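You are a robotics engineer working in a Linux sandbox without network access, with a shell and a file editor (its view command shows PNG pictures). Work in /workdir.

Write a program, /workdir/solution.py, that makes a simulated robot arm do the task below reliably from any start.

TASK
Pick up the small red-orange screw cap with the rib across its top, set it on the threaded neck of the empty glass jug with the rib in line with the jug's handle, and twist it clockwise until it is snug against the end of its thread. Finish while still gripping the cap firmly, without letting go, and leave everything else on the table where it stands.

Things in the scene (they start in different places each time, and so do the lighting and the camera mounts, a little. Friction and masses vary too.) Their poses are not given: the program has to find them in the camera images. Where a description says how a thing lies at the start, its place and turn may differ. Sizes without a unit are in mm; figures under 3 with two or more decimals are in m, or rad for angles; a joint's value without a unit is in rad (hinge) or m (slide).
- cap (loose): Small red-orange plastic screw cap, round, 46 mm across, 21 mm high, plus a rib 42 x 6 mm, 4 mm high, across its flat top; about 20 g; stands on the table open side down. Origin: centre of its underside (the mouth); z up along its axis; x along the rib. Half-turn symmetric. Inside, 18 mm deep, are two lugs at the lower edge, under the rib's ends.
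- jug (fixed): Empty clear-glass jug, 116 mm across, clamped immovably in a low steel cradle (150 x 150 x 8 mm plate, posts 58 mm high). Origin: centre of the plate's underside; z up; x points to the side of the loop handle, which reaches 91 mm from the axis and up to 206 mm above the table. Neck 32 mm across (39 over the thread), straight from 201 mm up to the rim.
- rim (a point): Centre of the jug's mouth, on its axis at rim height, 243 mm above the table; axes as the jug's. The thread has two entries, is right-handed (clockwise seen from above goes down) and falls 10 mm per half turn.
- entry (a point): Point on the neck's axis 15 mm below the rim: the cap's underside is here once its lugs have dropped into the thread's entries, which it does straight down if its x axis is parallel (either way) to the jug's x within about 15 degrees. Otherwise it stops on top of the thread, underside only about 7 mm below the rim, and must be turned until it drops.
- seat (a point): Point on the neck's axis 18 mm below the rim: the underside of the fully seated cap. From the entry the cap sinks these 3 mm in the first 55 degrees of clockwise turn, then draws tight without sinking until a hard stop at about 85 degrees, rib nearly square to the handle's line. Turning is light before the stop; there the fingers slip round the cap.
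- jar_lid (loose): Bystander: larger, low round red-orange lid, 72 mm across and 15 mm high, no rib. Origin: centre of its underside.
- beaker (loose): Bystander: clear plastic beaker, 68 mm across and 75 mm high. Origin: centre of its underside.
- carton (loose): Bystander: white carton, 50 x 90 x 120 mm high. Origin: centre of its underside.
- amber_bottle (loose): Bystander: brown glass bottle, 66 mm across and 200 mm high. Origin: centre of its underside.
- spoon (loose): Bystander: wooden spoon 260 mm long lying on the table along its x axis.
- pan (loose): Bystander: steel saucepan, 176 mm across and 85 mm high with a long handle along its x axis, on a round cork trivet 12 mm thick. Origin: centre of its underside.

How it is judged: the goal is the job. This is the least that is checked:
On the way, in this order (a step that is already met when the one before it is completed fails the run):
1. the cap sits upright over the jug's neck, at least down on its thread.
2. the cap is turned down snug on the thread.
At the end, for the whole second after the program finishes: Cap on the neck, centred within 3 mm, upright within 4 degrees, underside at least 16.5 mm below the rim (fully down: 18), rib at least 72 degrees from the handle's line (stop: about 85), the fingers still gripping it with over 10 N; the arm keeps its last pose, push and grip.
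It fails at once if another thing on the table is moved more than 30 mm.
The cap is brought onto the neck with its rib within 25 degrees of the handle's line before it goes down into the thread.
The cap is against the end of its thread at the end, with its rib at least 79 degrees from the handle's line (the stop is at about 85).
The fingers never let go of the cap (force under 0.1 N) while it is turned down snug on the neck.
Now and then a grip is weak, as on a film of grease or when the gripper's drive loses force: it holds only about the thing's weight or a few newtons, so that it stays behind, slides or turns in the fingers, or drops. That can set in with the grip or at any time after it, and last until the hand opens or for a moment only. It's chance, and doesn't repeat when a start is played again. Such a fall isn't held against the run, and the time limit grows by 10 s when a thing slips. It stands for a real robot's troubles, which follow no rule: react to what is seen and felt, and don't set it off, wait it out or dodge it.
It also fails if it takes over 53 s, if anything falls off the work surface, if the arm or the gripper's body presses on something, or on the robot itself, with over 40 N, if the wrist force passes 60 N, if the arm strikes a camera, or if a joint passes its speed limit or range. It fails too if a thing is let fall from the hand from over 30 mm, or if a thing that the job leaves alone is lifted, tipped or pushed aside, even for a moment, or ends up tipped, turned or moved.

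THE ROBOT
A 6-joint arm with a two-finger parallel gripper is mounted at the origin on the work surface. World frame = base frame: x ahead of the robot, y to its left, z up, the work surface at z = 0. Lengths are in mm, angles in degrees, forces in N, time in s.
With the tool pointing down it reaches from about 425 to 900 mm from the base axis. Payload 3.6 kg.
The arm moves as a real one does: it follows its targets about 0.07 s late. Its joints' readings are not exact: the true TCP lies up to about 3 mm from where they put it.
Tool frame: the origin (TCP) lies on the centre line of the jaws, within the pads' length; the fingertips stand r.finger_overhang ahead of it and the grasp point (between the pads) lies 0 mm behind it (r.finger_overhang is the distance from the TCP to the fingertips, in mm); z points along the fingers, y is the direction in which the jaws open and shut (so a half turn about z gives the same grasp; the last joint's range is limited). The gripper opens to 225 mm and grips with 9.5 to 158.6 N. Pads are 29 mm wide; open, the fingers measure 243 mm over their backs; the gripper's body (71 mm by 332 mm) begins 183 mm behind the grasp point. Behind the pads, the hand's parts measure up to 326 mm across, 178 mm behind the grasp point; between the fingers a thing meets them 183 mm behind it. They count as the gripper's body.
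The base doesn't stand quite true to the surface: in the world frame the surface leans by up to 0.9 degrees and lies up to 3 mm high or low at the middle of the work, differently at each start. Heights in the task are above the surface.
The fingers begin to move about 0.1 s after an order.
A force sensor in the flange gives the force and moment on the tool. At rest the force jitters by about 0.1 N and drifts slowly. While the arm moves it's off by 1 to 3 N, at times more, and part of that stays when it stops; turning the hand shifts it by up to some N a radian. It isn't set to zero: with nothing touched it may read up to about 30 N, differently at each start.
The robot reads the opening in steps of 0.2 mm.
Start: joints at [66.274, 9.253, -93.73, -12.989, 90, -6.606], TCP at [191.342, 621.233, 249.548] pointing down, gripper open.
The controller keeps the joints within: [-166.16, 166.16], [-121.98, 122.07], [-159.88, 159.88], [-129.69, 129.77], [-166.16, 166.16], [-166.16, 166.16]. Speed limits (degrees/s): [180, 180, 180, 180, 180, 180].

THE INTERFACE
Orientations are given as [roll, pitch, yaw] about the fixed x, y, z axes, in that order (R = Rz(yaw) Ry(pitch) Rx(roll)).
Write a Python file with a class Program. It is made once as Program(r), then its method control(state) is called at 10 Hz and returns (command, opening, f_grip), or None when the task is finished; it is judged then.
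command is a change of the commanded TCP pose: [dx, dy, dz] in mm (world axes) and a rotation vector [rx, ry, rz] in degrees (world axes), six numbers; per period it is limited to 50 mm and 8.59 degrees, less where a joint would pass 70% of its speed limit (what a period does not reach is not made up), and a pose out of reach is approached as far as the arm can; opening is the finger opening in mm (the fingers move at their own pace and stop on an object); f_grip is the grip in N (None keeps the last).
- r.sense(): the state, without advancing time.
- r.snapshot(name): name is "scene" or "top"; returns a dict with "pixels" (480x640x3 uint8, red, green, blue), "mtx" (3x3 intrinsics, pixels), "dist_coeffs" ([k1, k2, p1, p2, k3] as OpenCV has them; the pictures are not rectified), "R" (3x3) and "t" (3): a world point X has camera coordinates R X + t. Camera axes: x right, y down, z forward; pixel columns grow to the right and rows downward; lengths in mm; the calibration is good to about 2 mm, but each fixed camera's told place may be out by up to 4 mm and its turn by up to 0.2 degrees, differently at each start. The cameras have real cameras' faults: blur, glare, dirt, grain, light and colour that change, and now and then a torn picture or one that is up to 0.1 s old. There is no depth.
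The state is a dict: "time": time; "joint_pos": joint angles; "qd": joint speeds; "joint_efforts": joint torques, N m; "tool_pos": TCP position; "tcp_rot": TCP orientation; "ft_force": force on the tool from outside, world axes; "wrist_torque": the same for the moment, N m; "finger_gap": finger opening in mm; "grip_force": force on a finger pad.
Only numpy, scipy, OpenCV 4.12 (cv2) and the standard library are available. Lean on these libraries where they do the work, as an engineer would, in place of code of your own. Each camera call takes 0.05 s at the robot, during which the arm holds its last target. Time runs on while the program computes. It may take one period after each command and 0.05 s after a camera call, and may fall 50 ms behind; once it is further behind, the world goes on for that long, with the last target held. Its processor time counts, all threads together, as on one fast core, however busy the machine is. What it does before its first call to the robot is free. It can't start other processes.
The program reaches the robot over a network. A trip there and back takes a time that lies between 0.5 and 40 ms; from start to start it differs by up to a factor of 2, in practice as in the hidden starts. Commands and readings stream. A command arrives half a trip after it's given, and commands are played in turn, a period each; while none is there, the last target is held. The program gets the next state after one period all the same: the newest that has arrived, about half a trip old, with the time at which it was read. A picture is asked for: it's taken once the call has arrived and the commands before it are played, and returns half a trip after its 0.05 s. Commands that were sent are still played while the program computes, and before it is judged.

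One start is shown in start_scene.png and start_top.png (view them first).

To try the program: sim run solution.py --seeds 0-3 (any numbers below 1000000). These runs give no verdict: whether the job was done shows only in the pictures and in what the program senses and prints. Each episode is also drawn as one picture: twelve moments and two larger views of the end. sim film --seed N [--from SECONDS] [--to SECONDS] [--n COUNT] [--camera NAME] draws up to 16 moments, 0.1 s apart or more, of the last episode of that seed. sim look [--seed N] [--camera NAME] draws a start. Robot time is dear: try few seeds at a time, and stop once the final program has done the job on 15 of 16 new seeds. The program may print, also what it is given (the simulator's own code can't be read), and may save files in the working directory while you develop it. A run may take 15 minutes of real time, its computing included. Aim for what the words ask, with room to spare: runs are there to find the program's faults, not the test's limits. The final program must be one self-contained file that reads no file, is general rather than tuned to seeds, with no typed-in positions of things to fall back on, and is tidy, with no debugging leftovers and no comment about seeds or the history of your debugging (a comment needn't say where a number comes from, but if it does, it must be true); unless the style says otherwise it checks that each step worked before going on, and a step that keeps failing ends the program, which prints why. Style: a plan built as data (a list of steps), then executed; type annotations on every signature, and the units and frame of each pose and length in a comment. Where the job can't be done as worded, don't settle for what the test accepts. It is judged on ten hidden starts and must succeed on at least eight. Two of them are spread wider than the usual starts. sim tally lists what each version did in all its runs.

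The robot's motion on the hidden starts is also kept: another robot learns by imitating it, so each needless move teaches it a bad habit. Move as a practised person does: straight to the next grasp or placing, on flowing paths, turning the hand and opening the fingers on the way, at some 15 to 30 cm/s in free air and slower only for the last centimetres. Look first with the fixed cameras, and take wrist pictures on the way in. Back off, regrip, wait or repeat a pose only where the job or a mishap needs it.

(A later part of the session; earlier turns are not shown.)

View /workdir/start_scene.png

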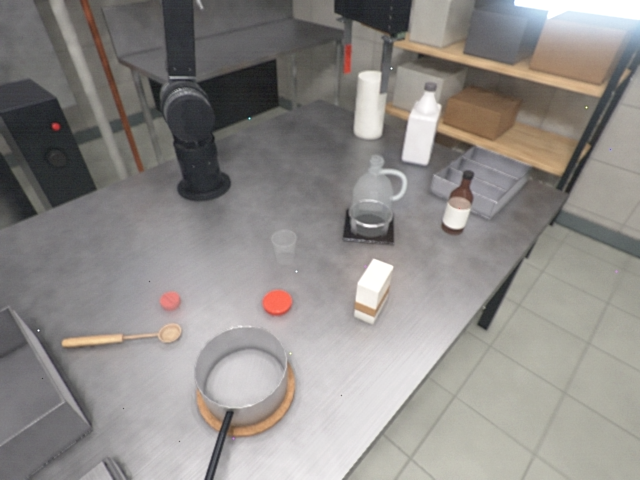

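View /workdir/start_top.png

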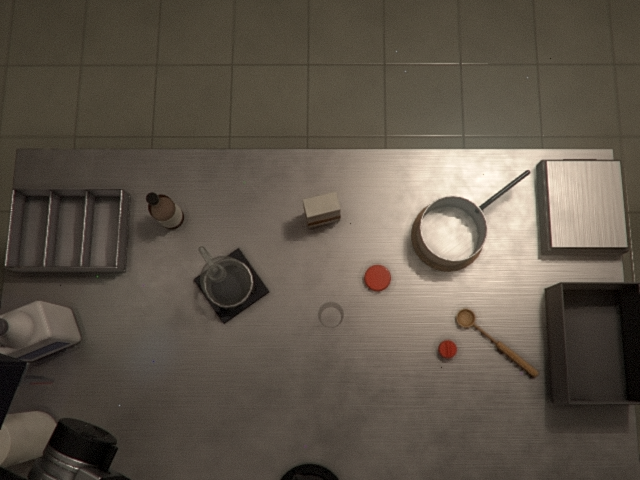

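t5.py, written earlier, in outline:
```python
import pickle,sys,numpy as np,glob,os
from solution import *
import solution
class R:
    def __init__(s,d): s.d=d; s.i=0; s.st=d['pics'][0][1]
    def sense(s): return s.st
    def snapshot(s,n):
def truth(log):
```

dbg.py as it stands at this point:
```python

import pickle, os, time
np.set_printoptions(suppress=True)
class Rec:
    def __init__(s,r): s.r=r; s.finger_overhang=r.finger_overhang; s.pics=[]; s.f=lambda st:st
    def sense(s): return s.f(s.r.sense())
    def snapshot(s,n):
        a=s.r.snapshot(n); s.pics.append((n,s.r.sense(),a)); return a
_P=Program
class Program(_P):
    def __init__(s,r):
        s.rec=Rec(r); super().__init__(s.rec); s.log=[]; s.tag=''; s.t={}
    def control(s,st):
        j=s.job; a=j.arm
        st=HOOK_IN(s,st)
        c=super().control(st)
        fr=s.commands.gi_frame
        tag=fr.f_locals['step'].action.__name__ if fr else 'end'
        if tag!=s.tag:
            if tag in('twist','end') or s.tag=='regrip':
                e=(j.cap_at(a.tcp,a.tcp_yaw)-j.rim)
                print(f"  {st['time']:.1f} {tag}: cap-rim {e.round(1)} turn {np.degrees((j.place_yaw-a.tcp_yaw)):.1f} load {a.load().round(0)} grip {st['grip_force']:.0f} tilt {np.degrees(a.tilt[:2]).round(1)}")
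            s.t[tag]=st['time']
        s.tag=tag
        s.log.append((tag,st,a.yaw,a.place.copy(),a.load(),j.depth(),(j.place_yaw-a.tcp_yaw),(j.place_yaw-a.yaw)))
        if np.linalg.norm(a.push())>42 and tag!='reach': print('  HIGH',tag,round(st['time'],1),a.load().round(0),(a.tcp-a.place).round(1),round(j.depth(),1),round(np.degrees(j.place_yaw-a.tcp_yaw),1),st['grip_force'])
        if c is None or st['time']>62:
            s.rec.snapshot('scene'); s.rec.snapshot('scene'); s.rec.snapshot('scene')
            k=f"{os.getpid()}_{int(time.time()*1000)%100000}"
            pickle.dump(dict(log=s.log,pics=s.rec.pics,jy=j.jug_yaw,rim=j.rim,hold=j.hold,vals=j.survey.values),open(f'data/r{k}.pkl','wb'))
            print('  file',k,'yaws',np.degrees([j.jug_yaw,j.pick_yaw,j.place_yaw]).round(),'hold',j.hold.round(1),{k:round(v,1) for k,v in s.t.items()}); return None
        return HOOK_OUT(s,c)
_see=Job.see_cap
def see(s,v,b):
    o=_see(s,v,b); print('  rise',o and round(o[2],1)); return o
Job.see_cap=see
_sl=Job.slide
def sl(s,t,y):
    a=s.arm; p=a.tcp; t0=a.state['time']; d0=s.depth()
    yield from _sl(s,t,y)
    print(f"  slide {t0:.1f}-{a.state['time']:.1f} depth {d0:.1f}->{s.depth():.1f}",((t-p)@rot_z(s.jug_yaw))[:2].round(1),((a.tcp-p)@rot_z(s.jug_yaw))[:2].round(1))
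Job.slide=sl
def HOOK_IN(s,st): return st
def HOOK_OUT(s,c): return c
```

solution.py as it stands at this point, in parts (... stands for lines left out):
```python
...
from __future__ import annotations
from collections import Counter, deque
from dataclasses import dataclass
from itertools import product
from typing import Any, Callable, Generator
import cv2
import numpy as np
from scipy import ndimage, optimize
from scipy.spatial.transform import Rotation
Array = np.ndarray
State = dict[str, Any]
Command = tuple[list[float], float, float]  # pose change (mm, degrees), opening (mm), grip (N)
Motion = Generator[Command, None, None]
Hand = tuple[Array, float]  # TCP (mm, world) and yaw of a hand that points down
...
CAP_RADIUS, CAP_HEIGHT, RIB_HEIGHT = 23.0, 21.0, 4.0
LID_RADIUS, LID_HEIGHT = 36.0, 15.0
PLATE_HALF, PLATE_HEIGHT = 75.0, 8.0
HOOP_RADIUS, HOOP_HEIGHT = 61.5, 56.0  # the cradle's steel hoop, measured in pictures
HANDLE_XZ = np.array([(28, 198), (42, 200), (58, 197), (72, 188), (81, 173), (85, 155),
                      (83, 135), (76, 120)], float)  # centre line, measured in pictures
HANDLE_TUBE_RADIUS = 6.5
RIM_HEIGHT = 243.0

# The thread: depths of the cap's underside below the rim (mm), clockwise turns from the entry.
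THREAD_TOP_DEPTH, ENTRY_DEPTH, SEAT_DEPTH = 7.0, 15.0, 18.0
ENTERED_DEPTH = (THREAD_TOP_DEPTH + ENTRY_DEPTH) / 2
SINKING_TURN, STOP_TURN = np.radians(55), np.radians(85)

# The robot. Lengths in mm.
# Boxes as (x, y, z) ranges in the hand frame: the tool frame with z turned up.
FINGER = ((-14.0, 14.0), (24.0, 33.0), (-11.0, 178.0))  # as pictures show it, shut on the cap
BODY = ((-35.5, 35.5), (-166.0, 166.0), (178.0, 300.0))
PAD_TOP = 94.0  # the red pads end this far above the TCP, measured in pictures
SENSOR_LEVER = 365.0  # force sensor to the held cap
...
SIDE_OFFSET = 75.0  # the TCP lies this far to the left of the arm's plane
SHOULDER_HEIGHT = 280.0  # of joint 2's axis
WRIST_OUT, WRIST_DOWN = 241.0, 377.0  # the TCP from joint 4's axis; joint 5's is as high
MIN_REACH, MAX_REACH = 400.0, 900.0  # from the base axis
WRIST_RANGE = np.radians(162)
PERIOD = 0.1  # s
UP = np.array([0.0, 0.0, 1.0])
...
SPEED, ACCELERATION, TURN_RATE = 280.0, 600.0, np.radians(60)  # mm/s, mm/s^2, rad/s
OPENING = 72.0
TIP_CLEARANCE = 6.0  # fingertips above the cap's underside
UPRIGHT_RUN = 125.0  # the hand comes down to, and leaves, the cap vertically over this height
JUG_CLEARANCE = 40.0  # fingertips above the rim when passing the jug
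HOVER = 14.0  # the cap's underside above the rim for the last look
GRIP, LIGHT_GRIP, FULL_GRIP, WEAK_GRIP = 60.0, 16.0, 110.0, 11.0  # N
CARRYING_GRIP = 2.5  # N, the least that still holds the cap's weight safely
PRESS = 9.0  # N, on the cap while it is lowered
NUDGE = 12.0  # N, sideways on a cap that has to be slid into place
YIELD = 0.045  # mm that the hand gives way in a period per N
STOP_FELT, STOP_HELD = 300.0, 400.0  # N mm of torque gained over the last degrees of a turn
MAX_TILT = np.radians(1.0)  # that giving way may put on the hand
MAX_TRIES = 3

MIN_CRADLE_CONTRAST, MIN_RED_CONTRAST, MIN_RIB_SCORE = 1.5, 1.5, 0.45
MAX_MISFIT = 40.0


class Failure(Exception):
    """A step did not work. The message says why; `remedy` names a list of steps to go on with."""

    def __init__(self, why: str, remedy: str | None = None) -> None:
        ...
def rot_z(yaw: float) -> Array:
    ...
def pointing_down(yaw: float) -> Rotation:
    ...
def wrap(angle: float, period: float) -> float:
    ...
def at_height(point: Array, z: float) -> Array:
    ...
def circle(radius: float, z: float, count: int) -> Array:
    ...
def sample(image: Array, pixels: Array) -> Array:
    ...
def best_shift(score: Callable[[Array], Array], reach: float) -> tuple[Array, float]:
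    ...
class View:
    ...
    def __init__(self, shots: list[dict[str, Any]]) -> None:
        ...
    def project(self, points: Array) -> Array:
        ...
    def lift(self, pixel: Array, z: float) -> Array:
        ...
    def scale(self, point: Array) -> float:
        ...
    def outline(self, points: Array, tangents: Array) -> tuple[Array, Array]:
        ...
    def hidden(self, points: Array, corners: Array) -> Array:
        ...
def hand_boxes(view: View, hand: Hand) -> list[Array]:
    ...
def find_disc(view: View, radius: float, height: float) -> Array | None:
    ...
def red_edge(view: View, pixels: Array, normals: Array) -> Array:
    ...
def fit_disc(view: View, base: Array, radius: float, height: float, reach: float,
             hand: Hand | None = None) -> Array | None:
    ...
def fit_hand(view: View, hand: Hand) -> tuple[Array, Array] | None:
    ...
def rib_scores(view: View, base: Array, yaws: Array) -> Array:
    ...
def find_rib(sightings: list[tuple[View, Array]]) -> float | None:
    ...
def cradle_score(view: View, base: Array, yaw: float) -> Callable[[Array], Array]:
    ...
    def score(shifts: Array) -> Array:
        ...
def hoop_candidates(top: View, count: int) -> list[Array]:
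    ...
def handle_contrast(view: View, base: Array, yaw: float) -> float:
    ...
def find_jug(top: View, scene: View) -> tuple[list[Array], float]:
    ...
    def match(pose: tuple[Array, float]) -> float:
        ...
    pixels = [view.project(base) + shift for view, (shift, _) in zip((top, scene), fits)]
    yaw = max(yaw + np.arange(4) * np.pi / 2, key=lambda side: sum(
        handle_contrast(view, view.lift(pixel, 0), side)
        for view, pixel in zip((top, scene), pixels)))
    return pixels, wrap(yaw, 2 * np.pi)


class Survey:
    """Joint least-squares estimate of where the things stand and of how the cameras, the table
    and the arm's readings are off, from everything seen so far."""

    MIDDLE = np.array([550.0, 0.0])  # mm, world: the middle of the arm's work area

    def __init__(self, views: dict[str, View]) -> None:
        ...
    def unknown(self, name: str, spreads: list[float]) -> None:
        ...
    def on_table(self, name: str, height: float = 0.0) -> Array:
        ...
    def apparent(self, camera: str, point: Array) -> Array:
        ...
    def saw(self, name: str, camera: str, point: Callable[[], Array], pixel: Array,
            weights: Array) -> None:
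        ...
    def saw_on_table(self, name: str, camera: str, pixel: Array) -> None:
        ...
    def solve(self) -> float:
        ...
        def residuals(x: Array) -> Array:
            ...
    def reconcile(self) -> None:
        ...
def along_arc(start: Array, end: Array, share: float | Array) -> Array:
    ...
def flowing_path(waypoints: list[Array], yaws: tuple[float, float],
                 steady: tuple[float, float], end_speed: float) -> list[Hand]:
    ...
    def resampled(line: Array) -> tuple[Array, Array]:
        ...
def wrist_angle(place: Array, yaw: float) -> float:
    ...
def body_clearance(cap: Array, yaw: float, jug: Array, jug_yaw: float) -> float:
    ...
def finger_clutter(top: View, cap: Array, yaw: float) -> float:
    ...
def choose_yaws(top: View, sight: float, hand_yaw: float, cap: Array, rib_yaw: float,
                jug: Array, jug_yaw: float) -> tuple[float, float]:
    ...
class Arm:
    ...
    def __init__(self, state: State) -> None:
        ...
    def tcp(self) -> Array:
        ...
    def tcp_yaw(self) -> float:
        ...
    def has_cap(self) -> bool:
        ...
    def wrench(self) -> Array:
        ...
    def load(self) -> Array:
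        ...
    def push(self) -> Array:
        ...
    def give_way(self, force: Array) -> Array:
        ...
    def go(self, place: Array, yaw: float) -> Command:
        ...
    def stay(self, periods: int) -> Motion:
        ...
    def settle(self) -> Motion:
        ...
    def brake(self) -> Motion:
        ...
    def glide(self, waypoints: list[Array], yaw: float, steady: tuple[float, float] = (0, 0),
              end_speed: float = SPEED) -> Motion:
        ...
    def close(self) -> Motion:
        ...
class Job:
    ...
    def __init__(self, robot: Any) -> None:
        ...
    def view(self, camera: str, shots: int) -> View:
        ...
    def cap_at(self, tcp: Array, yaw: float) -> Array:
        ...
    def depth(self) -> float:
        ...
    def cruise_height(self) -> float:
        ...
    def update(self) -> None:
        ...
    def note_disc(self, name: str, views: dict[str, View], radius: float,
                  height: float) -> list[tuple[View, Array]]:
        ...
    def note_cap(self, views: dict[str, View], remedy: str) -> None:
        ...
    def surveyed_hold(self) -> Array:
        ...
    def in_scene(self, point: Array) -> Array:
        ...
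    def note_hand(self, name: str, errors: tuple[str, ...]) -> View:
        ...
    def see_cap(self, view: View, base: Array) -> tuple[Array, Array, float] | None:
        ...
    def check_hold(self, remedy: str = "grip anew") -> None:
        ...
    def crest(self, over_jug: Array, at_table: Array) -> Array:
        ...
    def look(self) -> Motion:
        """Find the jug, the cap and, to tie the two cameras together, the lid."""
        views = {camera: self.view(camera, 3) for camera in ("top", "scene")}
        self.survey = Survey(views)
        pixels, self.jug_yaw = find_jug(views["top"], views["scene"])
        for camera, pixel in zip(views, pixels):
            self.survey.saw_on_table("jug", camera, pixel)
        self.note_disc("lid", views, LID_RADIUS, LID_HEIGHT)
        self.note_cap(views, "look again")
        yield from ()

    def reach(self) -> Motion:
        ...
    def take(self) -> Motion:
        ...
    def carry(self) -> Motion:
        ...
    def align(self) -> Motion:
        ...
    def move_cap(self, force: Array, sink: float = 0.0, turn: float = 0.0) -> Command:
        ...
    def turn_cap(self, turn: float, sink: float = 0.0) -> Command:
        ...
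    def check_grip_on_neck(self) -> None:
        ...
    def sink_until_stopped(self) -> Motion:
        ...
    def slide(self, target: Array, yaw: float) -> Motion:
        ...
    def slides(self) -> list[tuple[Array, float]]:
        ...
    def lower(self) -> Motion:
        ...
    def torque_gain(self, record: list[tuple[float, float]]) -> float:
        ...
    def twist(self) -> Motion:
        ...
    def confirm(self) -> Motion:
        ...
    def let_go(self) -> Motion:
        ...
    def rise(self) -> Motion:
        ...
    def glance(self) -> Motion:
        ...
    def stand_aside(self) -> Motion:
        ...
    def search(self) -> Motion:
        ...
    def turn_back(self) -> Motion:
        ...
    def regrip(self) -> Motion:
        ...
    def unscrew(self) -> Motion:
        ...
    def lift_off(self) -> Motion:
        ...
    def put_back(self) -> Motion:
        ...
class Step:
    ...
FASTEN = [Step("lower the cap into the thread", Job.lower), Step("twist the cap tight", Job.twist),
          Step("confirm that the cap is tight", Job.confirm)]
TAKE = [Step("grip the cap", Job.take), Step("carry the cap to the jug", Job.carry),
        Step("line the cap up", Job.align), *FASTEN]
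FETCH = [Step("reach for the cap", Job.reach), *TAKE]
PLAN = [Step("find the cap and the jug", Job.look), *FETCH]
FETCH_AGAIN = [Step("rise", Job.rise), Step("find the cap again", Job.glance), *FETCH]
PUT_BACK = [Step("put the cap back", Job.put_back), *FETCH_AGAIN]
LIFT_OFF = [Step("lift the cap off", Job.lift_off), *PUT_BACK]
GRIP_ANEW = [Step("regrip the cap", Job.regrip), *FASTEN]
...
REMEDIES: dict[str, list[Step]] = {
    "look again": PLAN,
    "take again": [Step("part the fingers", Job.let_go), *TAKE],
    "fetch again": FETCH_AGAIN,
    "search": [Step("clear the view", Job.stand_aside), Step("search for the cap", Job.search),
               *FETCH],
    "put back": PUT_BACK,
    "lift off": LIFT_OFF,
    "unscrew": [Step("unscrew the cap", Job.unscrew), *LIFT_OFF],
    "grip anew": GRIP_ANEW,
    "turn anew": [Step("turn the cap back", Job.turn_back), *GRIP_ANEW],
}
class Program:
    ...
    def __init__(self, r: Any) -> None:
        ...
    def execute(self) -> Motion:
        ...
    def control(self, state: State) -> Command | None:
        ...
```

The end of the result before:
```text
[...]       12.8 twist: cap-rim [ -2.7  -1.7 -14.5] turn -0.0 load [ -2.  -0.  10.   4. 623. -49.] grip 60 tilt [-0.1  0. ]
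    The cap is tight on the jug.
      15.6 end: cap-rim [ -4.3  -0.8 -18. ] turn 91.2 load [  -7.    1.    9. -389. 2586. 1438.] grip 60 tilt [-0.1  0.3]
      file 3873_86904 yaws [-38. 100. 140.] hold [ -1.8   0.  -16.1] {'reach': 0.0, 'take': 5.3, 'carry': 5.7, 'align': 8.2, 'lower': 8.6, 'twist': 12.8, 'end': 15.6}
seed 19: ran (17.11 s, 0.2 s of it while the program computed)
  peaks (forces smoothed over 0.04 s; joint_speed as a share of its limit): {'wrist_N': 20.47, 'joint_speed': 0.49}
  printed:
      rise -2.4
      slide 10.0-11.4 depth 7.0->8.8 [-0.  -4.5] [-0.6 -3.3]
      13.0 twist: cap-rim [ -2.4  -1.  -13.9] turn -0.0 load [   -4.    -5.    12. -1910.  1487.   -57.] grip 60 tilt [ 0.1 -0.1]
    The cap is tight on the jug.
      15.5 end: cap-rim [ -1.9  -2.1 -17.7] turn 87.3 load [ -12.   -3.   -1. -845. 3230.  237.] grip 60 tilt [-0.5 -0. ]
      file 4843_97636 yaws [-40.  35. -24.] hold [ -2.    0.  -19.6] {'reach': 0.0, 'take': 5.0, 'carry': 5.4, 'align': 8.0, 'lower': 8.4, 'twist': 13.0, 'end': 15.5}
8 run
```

```bash
cd /workdir; cat > t7.py <<'E'
from t5 import *
import solution,sys
L=[];E_=[];X=[]
for f in sorted(glob.glob('data/r*.pkl'),key=os.path.getmtime):
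    d=pickle.load(open(f,'rb')); r=R(d); j=Job(r); log=d['log']; tags=[l[0] for l in log]
    if 'twist' not in tags or 'rise' in tags or 'regrip' in tags[:tags.index('twist')]: continue
    if 'regrip' in tags: log=log[:tags.index('regrip')]
    list(j.look()); key=tuple(np.round(j.rim[:2]/4))
    if key in X: continue
    X.append(key)
    p0,y0,p1,y1=truth(log); es=[]; o=[]
    Rv=rot_z(np.arctan2(*(j.survey.views['scene'].eye-j.rim)[1::-1]))
    def err():
        es.append(np.r_[((j.cap_at(p0,y0)-j.rim+15*UP)@Rv),((j.cap_at(p1,y1)-j.rim)@Rv)[:2]])
    st=d['pics'][6][1]; j.grasp=(st['tool_pos'],np.radians(st['tcp_rot'][2])); j.hold=j.surveyed_hold(); err()
    for k,(n,e) in enumerate((("hand at cap", ("arm", "arm at cap")),("hand at jug", ("arm",)))):
        st=d['pics'][6+k][1]; j.arm.yaw=np.radians(st['tcp_rot'][2]); t=j.in_scene(st['tool_pos']); v=View([d['pics'][6+k][2]]); fit=fit_hand(v,(t,j.arm.yaw))
        o.append(None if fit is None else (fit[1]@(fit[0]-v.project(t)))*(.3,.5))
        i=r.i; j.note_hand(n,e); j.hold=j.surveyed_hold()
    err()
    c=v.project(t+35*UP); im=cv2.resize(cv2.getRectSubPix(v.rgb[:,:,::-1].copy(),(40,60),tuple(c)),(240,360),interpolation=cv2.INTER_CUBIC); im=cv2.normalize(im,None,0,255,cv2.NORM_MINMAX).astype(np.uint8)
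    pt=lambda q:tuple(np.rint((q-c+(20,30))*6-.5).astype(int))
    if fit:
        sh=fit[0]-v.project(t)
        for b in hand_boxes(v,(t,j.arm.yaw))[:2]:
            for z in(-11,94):
                for q in b[::2]: cv2.circle(im,pt(v.project(at_height(q,t[2]+z))+sh),1,(0,255,0),-1)
    b=j.cap_at(j.arm.tcp,j.arm.tcp_yaw); a=j.see_cap(v,b); b=j.in_scene(b)
    for z in(0,21):
        for q in v.project(b+circle(23,z,24))+a[0]-v.project(b): cv2.circle(im,pt(q),1,(255,255,0),-1)
    L.append(im)
    r.i=i; j.check_hold=lambda:0; j.arm.state=dict(st,grip_force=60)
    try: next(j.align())
    except Failure: pass
    err(); E_.append(es); print(f[6:-4],*es,*o,round(a[2],1),round(j.survey.solve(),1))
E_=np.array(E_); print(E_.mean(0),'\n',E_.std(0))
L+=[L[0]*0]*(-len(L)%7); cv2.imwrite('pics/a.png',np.vstack([np.hstack(L[i:i+7]) for i in range(0,len(L),7)]))
E
python3 t7.py
```

View /workdir/pics/a.png

```text
21191_49934 [ 2.5 -1.3  2.2  0.4 -4.6] [ 2.  -0.4  1.6  1.7  0.1] [ 2.  -0.4  1.8  1.7  0.2] [-0.4  0. ] [ 1.3 -1.3] 0.6 10.8
21188_50874 [ 2.2  1.  -1.5  1.6  1.5] [ 2.6  2.4 -1.5  1.7  1.8] [ 1.5  1.9 -0.4  0.4  0.8] [0.3 0. ] [0.2 0.2] 3.5 7.3
21189_51286 [ 1.2  1.7 -0.5  0.  -1.3] [ 1.5  2.9 -1.2  0.1 -0.7] [ 1.1  2.6  0.  -0.6 -1.6] [0.3 0.2] [ 0.3 -0.6] 2.9 6.8
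21190_54019 [ 5.5  4.4  2.8  2.3 -0.9] [4.8 2.6 2.9 4.1 1.7] [ 4.1  2.   5.5  2.6 -0.3] [-1.3 -1.4] [0.2 0. ] 5.9 8.9
22170_68900 [ 4.2 -0.1  0.9  3.4 -3.2] [ 2.9  0.8  0.8  2.7 -0.5] [ 2.7  0.7  0.9  2.5 -0.7] None [ 0.6 -0.1] 0.4 4.5
22146_76775 [-2.7 -1.4  0.5 -3.1  1.4] [-3.3 -0.1  0.3 -3.   4. ] [-2.4 -0.1 -0.3 -2.3  3.8] None [ 0.6 -0.5] -1.6 4.4
27233_34493 [ 3.2  4.5 -1.2  1.3  0.4] [ 0.4  0.2 -1.2  0.7  0.5] [-0.1  0.1 -0.7  0.   0.1] [-1.6  0. ] [0.1 0. ] 1.6 6.3
27451_46410 [ 0.5 -4.8  0.1 -0.3 -6.7] [-0.1 -1.   0.1 -1.2 -3.8] [-0.2 -0.8  0.2 -1.2 -3.1] [2. 0.] [-0.6 -0.1] 0.5 9.4
27814_52486 [ 3.8 -1.8  0.6  2.6 -3.8] [2.6 1.1 0.5 2.1 0.7] [2.5 1.  0.8 1.8 0.3] [1.1 0. ] [ 0.5 -0.3] 1.3 7.1
1902_41537 [ 1.8 -2.7  0.5  1.9 -4.4] [-4.8 -2.8  0.5 -3.   0. ] [-3.3 -2.4  0.  -1.8 -0.3] [1.1 0. ] [-0.4  1.8] -2.2 5.9
1903_54863 [ 1.7 -1.9  5.1  0.1 -2.8] [ 1.7 -1.7  5.  -0.6 -4. ] [ 1.7 -1.5  3.3 -0.1 -2.9] [0.3 0.6] None -3.3 4.3
3276_72264 [ 1.  -0.2 -0.6  0.7 -1.1] [ 0.9 -0.5 -0.8  1.1  0.1] [ 0.6 -0.4 -0.2  0.5 -0.6] [ 0.1 -0.6] [-0.1 -0.2] 2.1 7.0
3873_86904 [-2.  -6.2 -0.8 -2.1 -4.9] [-0.5 -3.2 -0.8 -1.7 -3.3] [-0.6 -3.3  0.2 -2.5 -4.3] [ 1.3 -0.4] None 3.0 4.9
4843_97636 [ 0.6 -3.8  1.3  0.8 -7.1] [-1.8 -2.9  1.4 -1.  -4. ] [-0.8 -2.6  0.8  0.1 -3.5] [0.8 0. ] [-0.1  0.4] -2.4 6.4
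3381_99977 [ 1.7 -1.3 -1.1  1.6 -1.4] [ 1.9 -0.2 -1.1  1.7 -0.5] [ 2.1 -0.2  0.2  1.8 -1.1] [0.2 0. ] [0.4 0.1] 4.1 10.9
[[ 1.7 -0.9  0.6  0.7 -2.6]
 [ 0.7 -0.2  0.4  0.4 -0.5]
 [ 0.7 -0.2  0.8  0.2 -0.9]] 
 [[2.1 2.9 1.7 1.7 2.6]
 [2.4 1.9 1.7 2.  2.3]
 [1.9 1.7 1.6 1.6 1.9]]
```

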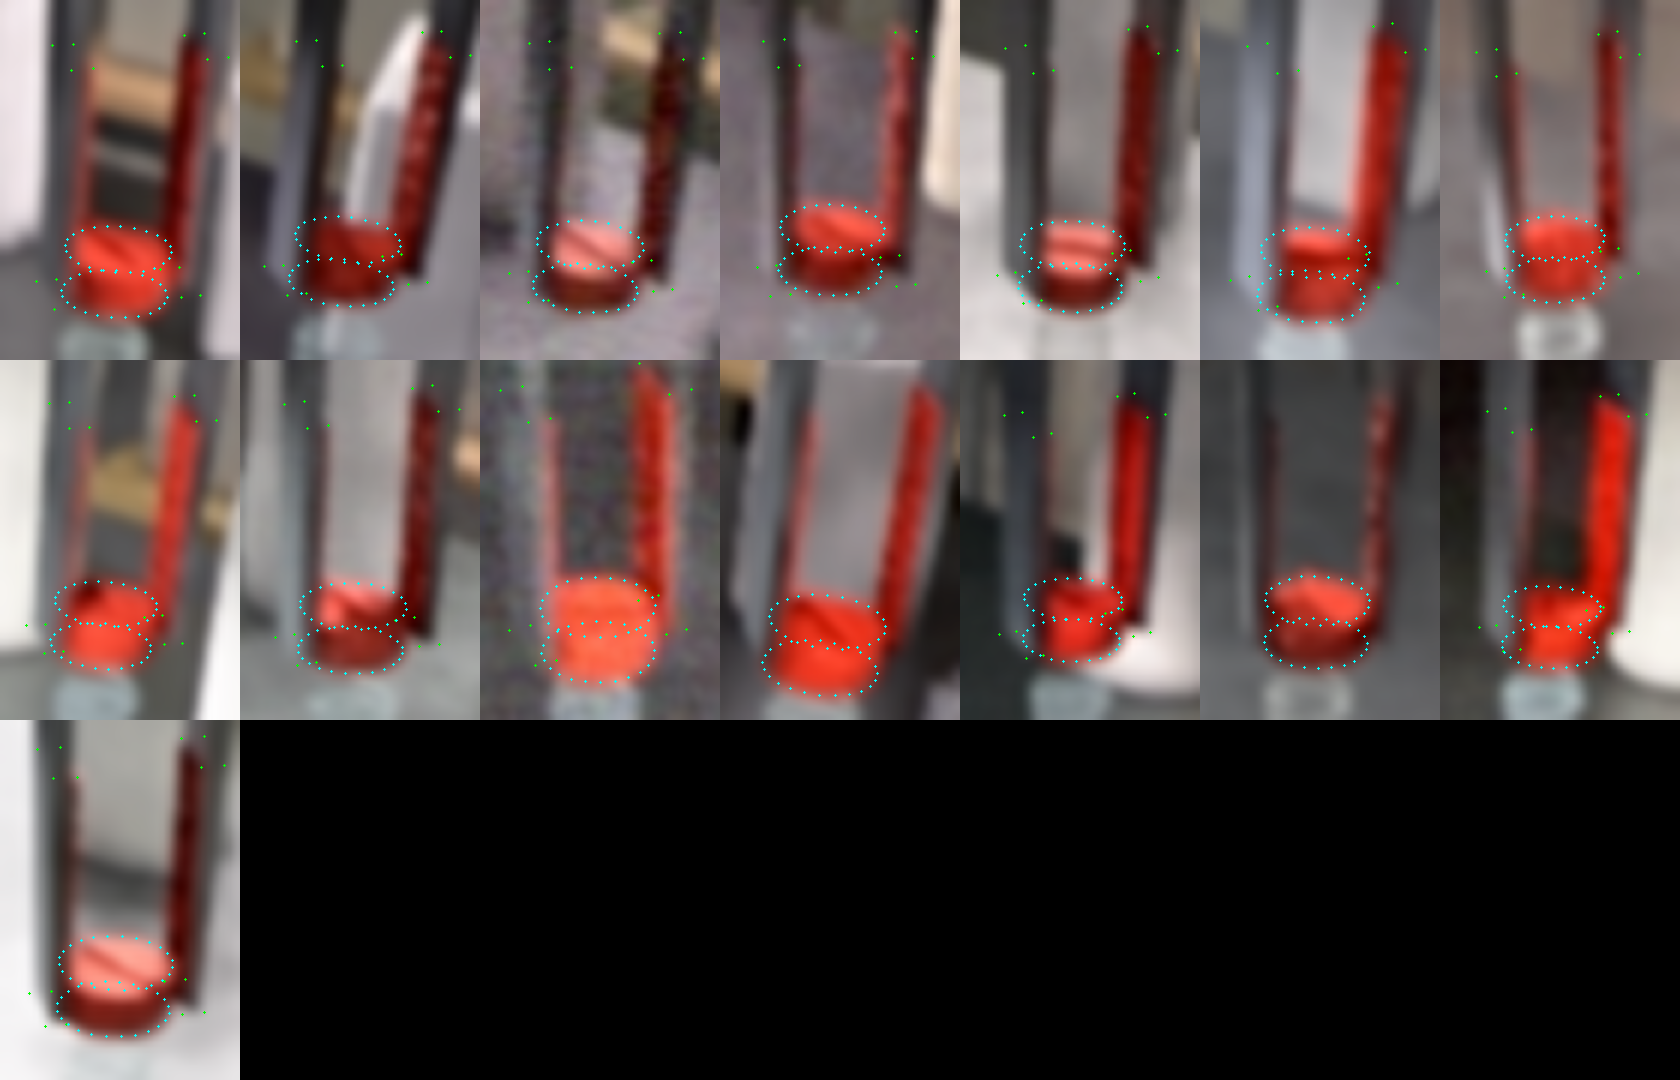

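```bash
cd /workdir; cat > t8.py <<'E'
from t5 import *
import solution,sys,copy
J=[];X=[]
for f in sorted(glob.glob('data/r*.pkl')+glob.glob('old/r*.pkl'),key=os.path.getmtime,reverse=True):
    d=pickle.load(open(f,'rb')); r=R(d); j=Job(r); log=d['log']; tags=[l[0] for l in log]; old=f.startswith('old')
    if 'twist' not in tags or 'rise' in tags or 'regrip' in tags[:tags.index('twist')] or 'unscrew' in tags: continue
    if 'regrip' in tags: log=log[:tags.index('regrip')]
    list(j.look()); key=tuple(np.round(j.rim[:2]/4))
    if key in X: continue
    X.append(key); j.tr=truth(log)
    st=log[tags.index('carry')][1] if old else d['pics'][6][1]; j.grasp=(st['tool_pos'],np.radians(st['tcp_rot'][2])); j.arm.yaw=j.pick_yaw
    if not old: j.note_hand("hand at cap", ("arm", "arm at cap"))
    j.hold=j.surveyed_hold(); j.arm.yaw=j.place_yaw; j.check_hold=lambda:0; next(j.align()); J.append(j)
def err(j):
    p0,y0,p1,y1=j.tr; j.hold=j.surveyed_hold()
    return np.r_[(j.cap_at(p0,y0)-j.rim+15*UP),(j.cap_at(p1,y1)-j.rim)[:2]]
def neck(top,c,yaw,P):
    # c: apparent rim centre
    ro,zo,rc,zc,ri,wi=P
    pts=[];sg=[]
    for r_,z,sn,near in((ro,zo,1,0),(rc,zc,1,1),(ri,243,-wi,0)):
        e=circle(r_,z-243,48); k=(e[:,:2]@rot_z(yaw)[:2,0])<r_*np.cos(.55)
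        if near: k&=e[:,:2]@(top.eye-c)[:2]>-0.2*r_*np.linalg.norm((top.eye-c)[:2])
        pts.append(e[k]); sg+=[sn]*k.sum()
    e=np.vstack(pts); sg=np.array(sg); px,n=top.outline(c+e,np.cross(UP,e))
    hp=top.project(c-(243-56)*UP+circle(61.5,0,200)); k=np.linalg.norm(px[:,None]-hp,axis=-1).min(1)>2.5
    px,n,sg=px[k],n[k],sg[k]
    sc=lambda s:(sg*np.tanh(15*(sample(top.grey,px+s-.7*n)-sample(top.grey,px+s+.7*n)))).sum(-1)/np.abs(sg).sum()
    return best_shift(sc,2)
E0=np.array([err(j) for j in J]); print(len(J),E0.mean(0),E0.std(0))
np.set_printoptions(precision=2)
for P in [(19,233,20,198,12.5,1),(19,228,20,198,12.5,1),(18,233,20,198,12.5,.5),(19,233,19,201,12.5,.5),(19,233,20,198,12,0),(19,230,20.5,196,13,1),(19,230,19.5,196,13,.5)]:
  for sig in(.35,):
    E=[];C=[];S=[]
    for j in J:
        sv=j.survey; sv.facts.pop('rim in top',None); j.update(); top=sv.views['top']; c=sv.apparent('top',sv.on_table('jug',243))
        sh,ct=neck(top,c,j.jug_yaw,P); C.append(ct); S.append(top.lift(top.project(c)+sh,c[2])[:2]-c[:2])
        sv.saw('rim','top',lambda sv=sv:sv.on_table('jug',243),top.project(c)+sh,np.eye(2)/sig); j.update(); E.append(err(j))
    E=np.array(E);S=np.array(S); print(P,sig,E.mean(0),E.std(0),np.mean(C).round(2),np.min(C).round(2),S.mean(0),S.std(0),[np.corrcoef(S[:,i],E0[:,i]+E0[:,3+i])[0,1].round(2) for i in(0,1)])
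E
python3 t8.py
```

```text
19 [ 0.3 -0.8  0.2 -0.7 -0.7] [1.9 1.3 1.1 2.  1.7]
(19, 233, 20, 198, 12.5, 1) 0.35 [ 0.9   0.44 -0.63 -0.01  0.56] [1.47 1.44 1.06 1.5  1.78] 0.83 0.53 [-1.13 -1.72] [1.5  0.89] [np.float64(0.73), np.float64(0.17)]
(19, 228, 20, 198, 12.5, 1) 0.35 [ 0.74  0.18 -0.41 -0.15  0.31] [1.51 1.45 1.04 1.52 1.82] 0.83 0.52 [-0.84 -1.35] [1.49 0.93] [np.float64(0.71), np.float64(0.11)]
(18, 233, 20, 198, 12.5, 0.5) 0.35 [ 1.03  0.37 -0.61  0.13  0.5 ] [1.52 1.3  0.98 1.45 1.66] 0.82 0.52 [-1.32 -1.67] [1.32 0.75] [np.float64(0.74), np.float64(0.34)]
(19, 233, 19, 201, 12.5, 0.5) 0.35 [ 1.07  0.44 -0.65  0.17  0.56] [1.53 1.4  1.02 1.51 1.71] 0.85 0.58 [-1.38 -1.75] [1.52 0.88] [np.float64(0.72), np.float64(0.24)]
(19, 233, 20, 198, 12, 0) 0.35 [ 0.78  0.11 -0.38 -0.13  0.24] [1.5  1.32 0.98 1.49 1.66] 0.86 0.58 [-0.89 -1.26] [1.47 0.83] [np.float64(0.74), np.float64(0.29)]
(19, 230, 20.5, 196, 13, 1) 0.35 [ 0.61  0.27 -0.46 -0.3   0.39] [1.42 1.37 1.03 1.49 1.73] 0.82 0.53 [-0.67 -1.44] [1.45 0.97] [np.float64(0.76), np.float64(0.25)]
(19, 230, 19.5, 196, 13, 0.5) 0.35 [ 0.76  0.2  -0.44 -0.14  0.33] [1.51 1.4  1.01 1.52 1.75] 0.85 0.59 [-0.86 -1.37] [1.5  0.99] [np.float64(0.72), np.float64(0.21)]
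```

```bash
cd /workdir; python3 - <<'E'
exec(open('ed.py').read())
rep("RIM_HEIGHT = 243.0\n","RIM_HEIGHT = 243.0\nNECK_RINGS = ((19.0, 227.0), (20.0, 195.0))  # radius, height: thread and collar, as in pictures\n")
rep("class Survey:",'''def fit_neck(top: View, rim: Array, jug_yaw: float) -> Array | None:
    """Pixel of the rim's centre, expected at `rim` (mm, world), from the bright rings of the neck.
    Parts of them that lie against the handle, the hoop or each other are left out."""
    thread, collar = (circle(radius, z - RIM_HEIGHT, 48) for radius, z in NECK_RINGS)
    edge = np.vstack([thread, collar[collar[:, :2] @ (top.eye - rim)[:2] > 0]])
    edge = edge[edge @ rot_z(jug_yaw)[:, 0] < 16]
    pixels, normals = top.outline(rim + edge, np.cross(UP, edge))
    hoop = top.project(rim + circle(HOOP_RADIUS, HOOP_HEIGHT - RIM_HEIGHT, 200))
    clear = np.linalg.norm(pixels[:, None] - hoop, axis=-1).min(axis=1) > 2.5
    pixels, normals = pixels[clear], normals[clear]
    shift, contrast = best_shift(lambda shifts: np.tanh(15 * (
        sample(top.grey, pixels + shifts - 0.7 * normals)
        - sample(top.grey, pixels + shifts + 0.7 * normals))).mean(-1), 2)
    seen = contrast > MIN_NECK_CONTRAST and np.linalg.norm(shift) < 2.5
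    return top.project(rim) + shift if seen else None


class Survey:''')
rep("MIN_CRADLE_CONTRAST, MIN_RED_CONTRAST, MIN_RIB_SCORE = 1.5, 1.5, 0.45\n","# What counts as seen.\nMIN_CRADLE_CONTRAST, MIN_RED_CONTRAST, MIN_NECK_CONTRAST, MIN_RIB_SCORE = 1.5, 1.5, 0.45, 0.45\n")
rep('''        self.survey = Survey(views)
''','''        self.note_disc("lid"''','''        survey = self.survey = Survey(views)
        pixels, self.jug_yaw = find_jug(views["top"], views["scene"])
        for camera, pixel in zip(views, pixels):
            survey.saw_on_table("jug", camera, pixel)
        rim = fit_neck(views["top"], views["top"].lift(pixels[0], 0) + RIM_HEIGHT * UP, self.jug_yaw)
        if rim is not None:
            survey.saw("rim", "top", lambda: survey.on_table("jug", RIM_HEIGHT), rim, np.eye(2) / 0.4)
''')
d=open('dbg.py').read()
d=d.replace("class Program(_P):",'''class _Dev(_P):''')
d=d.replace("vals=j.survey.values)","vals=j.survey.values,hook=FAULT)")
d=d[:d.index("def HOOK_IN")]+'''
FAULT=None
VERIFY=True
def HOOK_IN(s,st):
    st=dict(st); a=s.job.arm
    if getattr(s,'fake',0):
        if a.opening>40: s.fake=0
        elif FAULT=='weak': st['grip_force']=5.
        elif FAULT=='grease': st['grip_force']=a.grip; st['finger_gap']=45.
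    return st
def HOOK_OUT(s,c):
    j=s.job; a=j.arm; t=a.state['time']-s.t.get(s.tag,0)
    if not hasattr(s,'done'):
        if FAULT=='drop' and s.tag=='carry' and t>.75 or FAULT=='dropneck' and s.tag=='lower' and t>.1:
            s.done=1; s.n=2
        if FAULT=='weak' and s.tag=='carry' and t>1.5 or FAULT=='grease' and s.tag=='twist' and t>.3: s.done=1; s.fake=1
        if FAULT=='offset' and s.tag=='align': s.done=1
    if getattr(s,'n',0)>0: s.n-=1; return c[0],56,c[2]
    if getattr(s,'fake',0) and FAULT=='grease' and c[1]<40: return c[0],49,c[2]
    return c
_up=Job.update
def up(s):
    _up(s)
    if FAULT=='offset': s.rim=s.rim+rot_z(s.jug_yaw)@(6.5,2,0)
Job.update=up
_lo=Job.lower
def lo(s):
    if FAULT=='liftoff' and not hasattr(s,'once'):
        s.once=1; yield from s.sink_until_stopped(); raise Failure('test','lift off')
    yield from _lo(s)
lo.__name__='lower'; FASTEN_STEP=Step("lower",lo)
for L in [PLAN,*REMEDIES.values()]:
    for i,x in enumerate(L):
        if x.action is _lo: L[i]=FASTEN_STEP
class Program(_Dev):
    g=None
    def control(s,st):
        if s.g is None:
            c=super().control(st)
            if c is not None or not VERIFY: return c
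            s.g=s.verify()
        s.job.arm.state=st
        return next(s.g,None)
    def verify(s):
        j=s.job; a=j.arm
        yield from a.stay(10)
        print('  after 1 s',a.load().round(0),a.state['grip_force'])
        a.opening=72; yield from a.stay(4)
        yield from a.glide([a.place+60*UP,rot_z(.55)@a.place+60*UP],a.yaw+.55); yield from a.stay(2)
        o=[]
        for cam in('top','scene'):
            v=j.view(cam,3); b=j.survey.apparent(cam,j.survey.on_table('jug',225)); p=fit_disc(v,b,23,21,4)
            r=None if p is None else find_rib([(v,v.lift(p,b[2]))])
            o.append(None if r is None else round(np.degrees(j.jug_yaw-r)%180,1))
        print('  FINAL RIB',*o)
'''
open('dbg.py','w').write(d)
E
cat > go.sh <<'E'
#!/bin/bash
# go.sh fault seeds
cat solution.py dbg.py | sed "s/^FAULT=None/FAULT=$1/" > dev_$2.py; sim run dev_$2.py --seeds $2 | grep -v drawn; rm dev_$2.py
E
chmod +x go.sh; python3 t7.py | tail -6; ./go.sh "'drop'" 20-21; ./go.sh "'weak'" 22-22; ./go.sh "'grease'" 23-23; ./go.sh "'dropneck'" 24-24; ./go.sh "'offset'" 25-25; ./go.sh "'liftoff'" 26-26
```

```text
[[ 1.6 -0.3  0.3  0.8 -1.9]
 [ 0.8  0.2  0.2  0.4 -0.1]
 [ 0.7  0.2  0.6  0.2 -0.5]] 
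 [[2.  2.2 1.6 1.7 2.2]
 [2.3 1.3 1.6 1.9 1.9]
 [1.8 1.2 1.6 1.4 1.7]]
seed 20: ran (19.96 s, 0.12 s of it while the program computed)
  peaks (forces smoothed over 0.04 s; joint_speed as a share of its limit): {'wrist_N': 4.09, 'joint_speed': 0.24}
  printed:
    carry the cap to the jug: the cap has slipped out of the fingers; next: fetch again.
    find the cap again: no cap is seen standing rib up on the table; next: search.
    search for the cap: no cap is seen standing rib up on the table; next: search.
    search for the cap: no cap is seen standing rib up on the table; next: search.
    Giving up: could not search for the cap: no cap is seen standing rib up on the table.
      12.9 end: cap-rim [-180.2  245.6   34. ] turn -45.4 load [   0.   -5.    1.   -3.   54. -257.] grip 0 tilt [0. 0.]
      file 11089_79621 yaws [  2. 110. 145.] hold [  1.8  -0.  -17.5] {'reach': 0.0, 'take': 6.4, 'carry': 6.8, 'rise': 7.9, 'stand_aside': 8.5, 'end': 12.9}
      after 1 s [   0.   -5.    1.   15.   55. -260.] 0.0
      FINAL RIB None None
seed 21: stopped at 8.70 s: the force at the wrist passed 60 N (8.7 s, 0.16 s of it while the program computed)
  peaks (forces smoothed over 0.04 s; joint_speed as a share of its limit): {'wrist_N': 63.51, 'joint_speed': 0.41}
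  printed:
    carry the cap to the jug: the cap has slipped out of the fingers; next: fetch again.
2 run
seed 22: ran (20.11 s, 0.17 s of it while the program computed)
  peaks (forces smoothed over 0.04 s; joint_speed as a share of its limit): {'wrist_N': 7.04, 'joint_speed': 0.47}
  printed:
      rise 0.0
    lower: the cap slides in the fingers; next: grip anew.
      rise -2.9
      13.8 twist: cap-rim [  0.3  -0.  -17. ] turn 0.0 load [   -2.    -5.     4. -1769.   794.    -9.] grip 60 tilt [-0.  0.]
    The cap is tight on the jug.
      14.7 end: cap-rim [  0.2   0.1 -17. ] turn 16.9 load [    7.    -1.    -1.    20. -2259.   913.] grip 60 tilt [-0.1 -0. ]
      file 14799_26419 yaws [ 14.  75. -19.] hold [  0.6  -0.  -17.3] {'reach': 0.0, 'take': 6.3, 'carry': 6.7, 'align': 10.2, 'lower': 10.7, 'regrip': 12.4, 'twist': 13.8, 'end': 14.7}
      after 1 s [    6.    -1.    -2.   -86. -1888.   880.] 60.09917183284415
      FINAL RIB 87.5 86.0
1 run
seed 23: ran (51.47 s, 0.33 s of it while the program computed)
  peaks (forces smoothed over 0.04 s; joint_speed as a share of its limit): {'wrist_N': 26.45, 'joint_speed': 0.38}
  printed:
      rise 5.9
      12.4 twist: cap-rim [  0.5   0.2 -14.1] turn -0.0 load [  -4.    0.   10. -282. 1552.  -12.] grip 60 tilt [ 0. -0.]
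    twist the cap tight: the fingers slip round the cap; next: turn anew.
      rise 10.3
      21.6 lower: cap-rim [ 0.8  3.2 -7. ] turn -0.1 load [   12.    11.     2.  4272. -4329.     2.] grip 60 tilt [ 0.1 -0.1]
      slide 22.4-23.8 depth 7.8->8.1 [ 0.  -4.5] [-0.3 -0.3]
      slide 23.8-25.1 depth 8.1->7.8 [0.3 4.8] [-0.2  0.7]
      slide 25.1-26.1 depth 7.8->7.7 [ 0.4 -4.8] [0.  0.2]
      slide 26.1-26.6 depth 7.7->8.1 [0.4 4. ] [ 0.1 -0.6]
    lower: the cap does not go down the neck; next: lift off.
      rise 1.9
      slide 41.2-42.2 depth 11.0->12.9 [ 0.  -4.5] [-1.2 -1.7]
      43.1 twist: cap-rim [ -2.9  -0.1 -15.6] turn 0.1 load [ -1.   1.  15. 176. 550. -40.] grip 60 tilt [0.1 0.5]
    The cap is tight on the jug.
      45.8 end: cap-rim [ -2.4   0.9 -18.7] turn 88.7 load [    7.    -9.    -7. -1442. -1265.  2139.] grip 60 tilt [0.2 0.5]
      file 16442_66678 yaws [-35.  70. 141.] hold [ -1.   -0.  -18.7] {'reach': 33.2, 'take': 35.2, 'carry': 35.6, 'align': 38.7, 'lower': 39.1, 'twist': 43.1, 'turn_back': 16.6, 'regrip': 17.6, 'lift_off': 26.6, 'put_back': 28.1, 'rise': 31.9, 'end': 45.8}
      after 1 s [    6.    -9.    -5. -1464. -1243.  2130.] 59.911972666520796
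      FINAL RIB 84.5 83.0
1 run
seed 24: stopped at 10.47 s: the force at the wrist passed 60 N (10.47 s, 0.2 s of it while the program computed)
  peaks (forces smoothed over 0.04 s; joint_speed as a share of its limit): {'wrist_N': 63.37, 'joint_speed': 0.41}
  printed:
      rise 0.8
    lower: the cap has slipped out of the fingers; next: grip anew.
      rise 4.5
1 run
seed 25: ran (34.75 s, 0.19 s of it while the program computed)
  peaks (forces smoothed over 0.04 s; joint_speed as a share of its limit): {'wrist_N': 22.61, 'joint_speed': 0.45}
  printed:
      rise 1.0
      slide 11.0-12.3 depth 2.3->3.5 [ 0.1 -4.5] [-0.9 -4.9]
      slide 12.3-14.1 depth 3.5->5.0 [5.4 5. ] [-0.6  2.8]
      slide 14.3-14.8 depth 5.1->7.5 [-0.  -4.5] [-1.8 -1.4]
      slide 15.7-16.9 depth 10.7->10.9 [-0.  -4.5] [ 0.7 -0.9]
      slide 16.9-18.7 depth 10.9->10.8 [-0.7  5.4] [0.2 1.5]
      slide 18.7-20.6 depth 10.8->11.4 [-0.9 -5.2] [ 0.1 -1.2]
      slide 20.6-22.5 depth 11.4->10.5 [-0.9  5.1] [0.1 1.1]
      22.5 twist: cap-rim [ -3.2  -0.9 -10.5] turn -9.6 load [   -1.    -9.     7. -3422.   143.   -90.] grip 60 tilt [0.4 0.1]
    The cap is tight on the jug.
      29.4 end: cap-rim [ -7.8  -3.6 -14.8] turn 108.5 load [    6.     1.    -3.    40. -1907.   847.] grip 110 tilt [-0.5  0.8]
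      file 19584_80615 yaws [-12.  50. -13.] hold [  4.1   0.  -17.4] {'reach': 0.0, 'take': 6.2, 'carry': 6.5, 'align': 9.3, 'lower': 9.8, 'twist': 22.5, 'end': 29.4}
      after 1 s [ -10.    2.    2.  754. 3587.  723.] 109.97816434741253
      FINAL RIB 82.5 84.0
1 run
seed 26: ran (33.0 s, 0.5 s of it while the program computed)
  peaks (forces smoothed over 0.04 s; joint_speed as a share of its limit): {'wrist_N': 18.51, 'joint_speed': 0.34}
  printed:
      rise 1.4
    lower: test; next: lift off.
      rise -0.7
      24.8 twist: cap-rim [  0.2  -0.  -14.3] turn 0.0 load [  -12.    -4.    14. -1762.  4145.   -42.] grip 60 tilt [-0.1  0. ]
    The cap is tight on the jug.
      27.6 end: cap-rim [  4.1  -0.2 -18.1] turn 91.3 load [   10.     3.   -11.   995. -3845.  1082.] grip 60 tilt [-0.1 -0.5]
      file 21178_48203 yaws [ 20. 120. 148.] hold [  5.5   0.  -16.4] {'reach': 17.6, 'take': 19.1, 'carry': 19.5, 'align': 22.1, 'lower': 22.5, 'lift_off': 11.3, 'put_back': 13.0, 'rise': 16.2, 'twist': 24.8, 'end': 27.6}
      after 1 s [    9.     3.   -10.   949. -3534.  1085.] 59.89210706058657
      FINAL RIB 103.5 76.5
1 run
```

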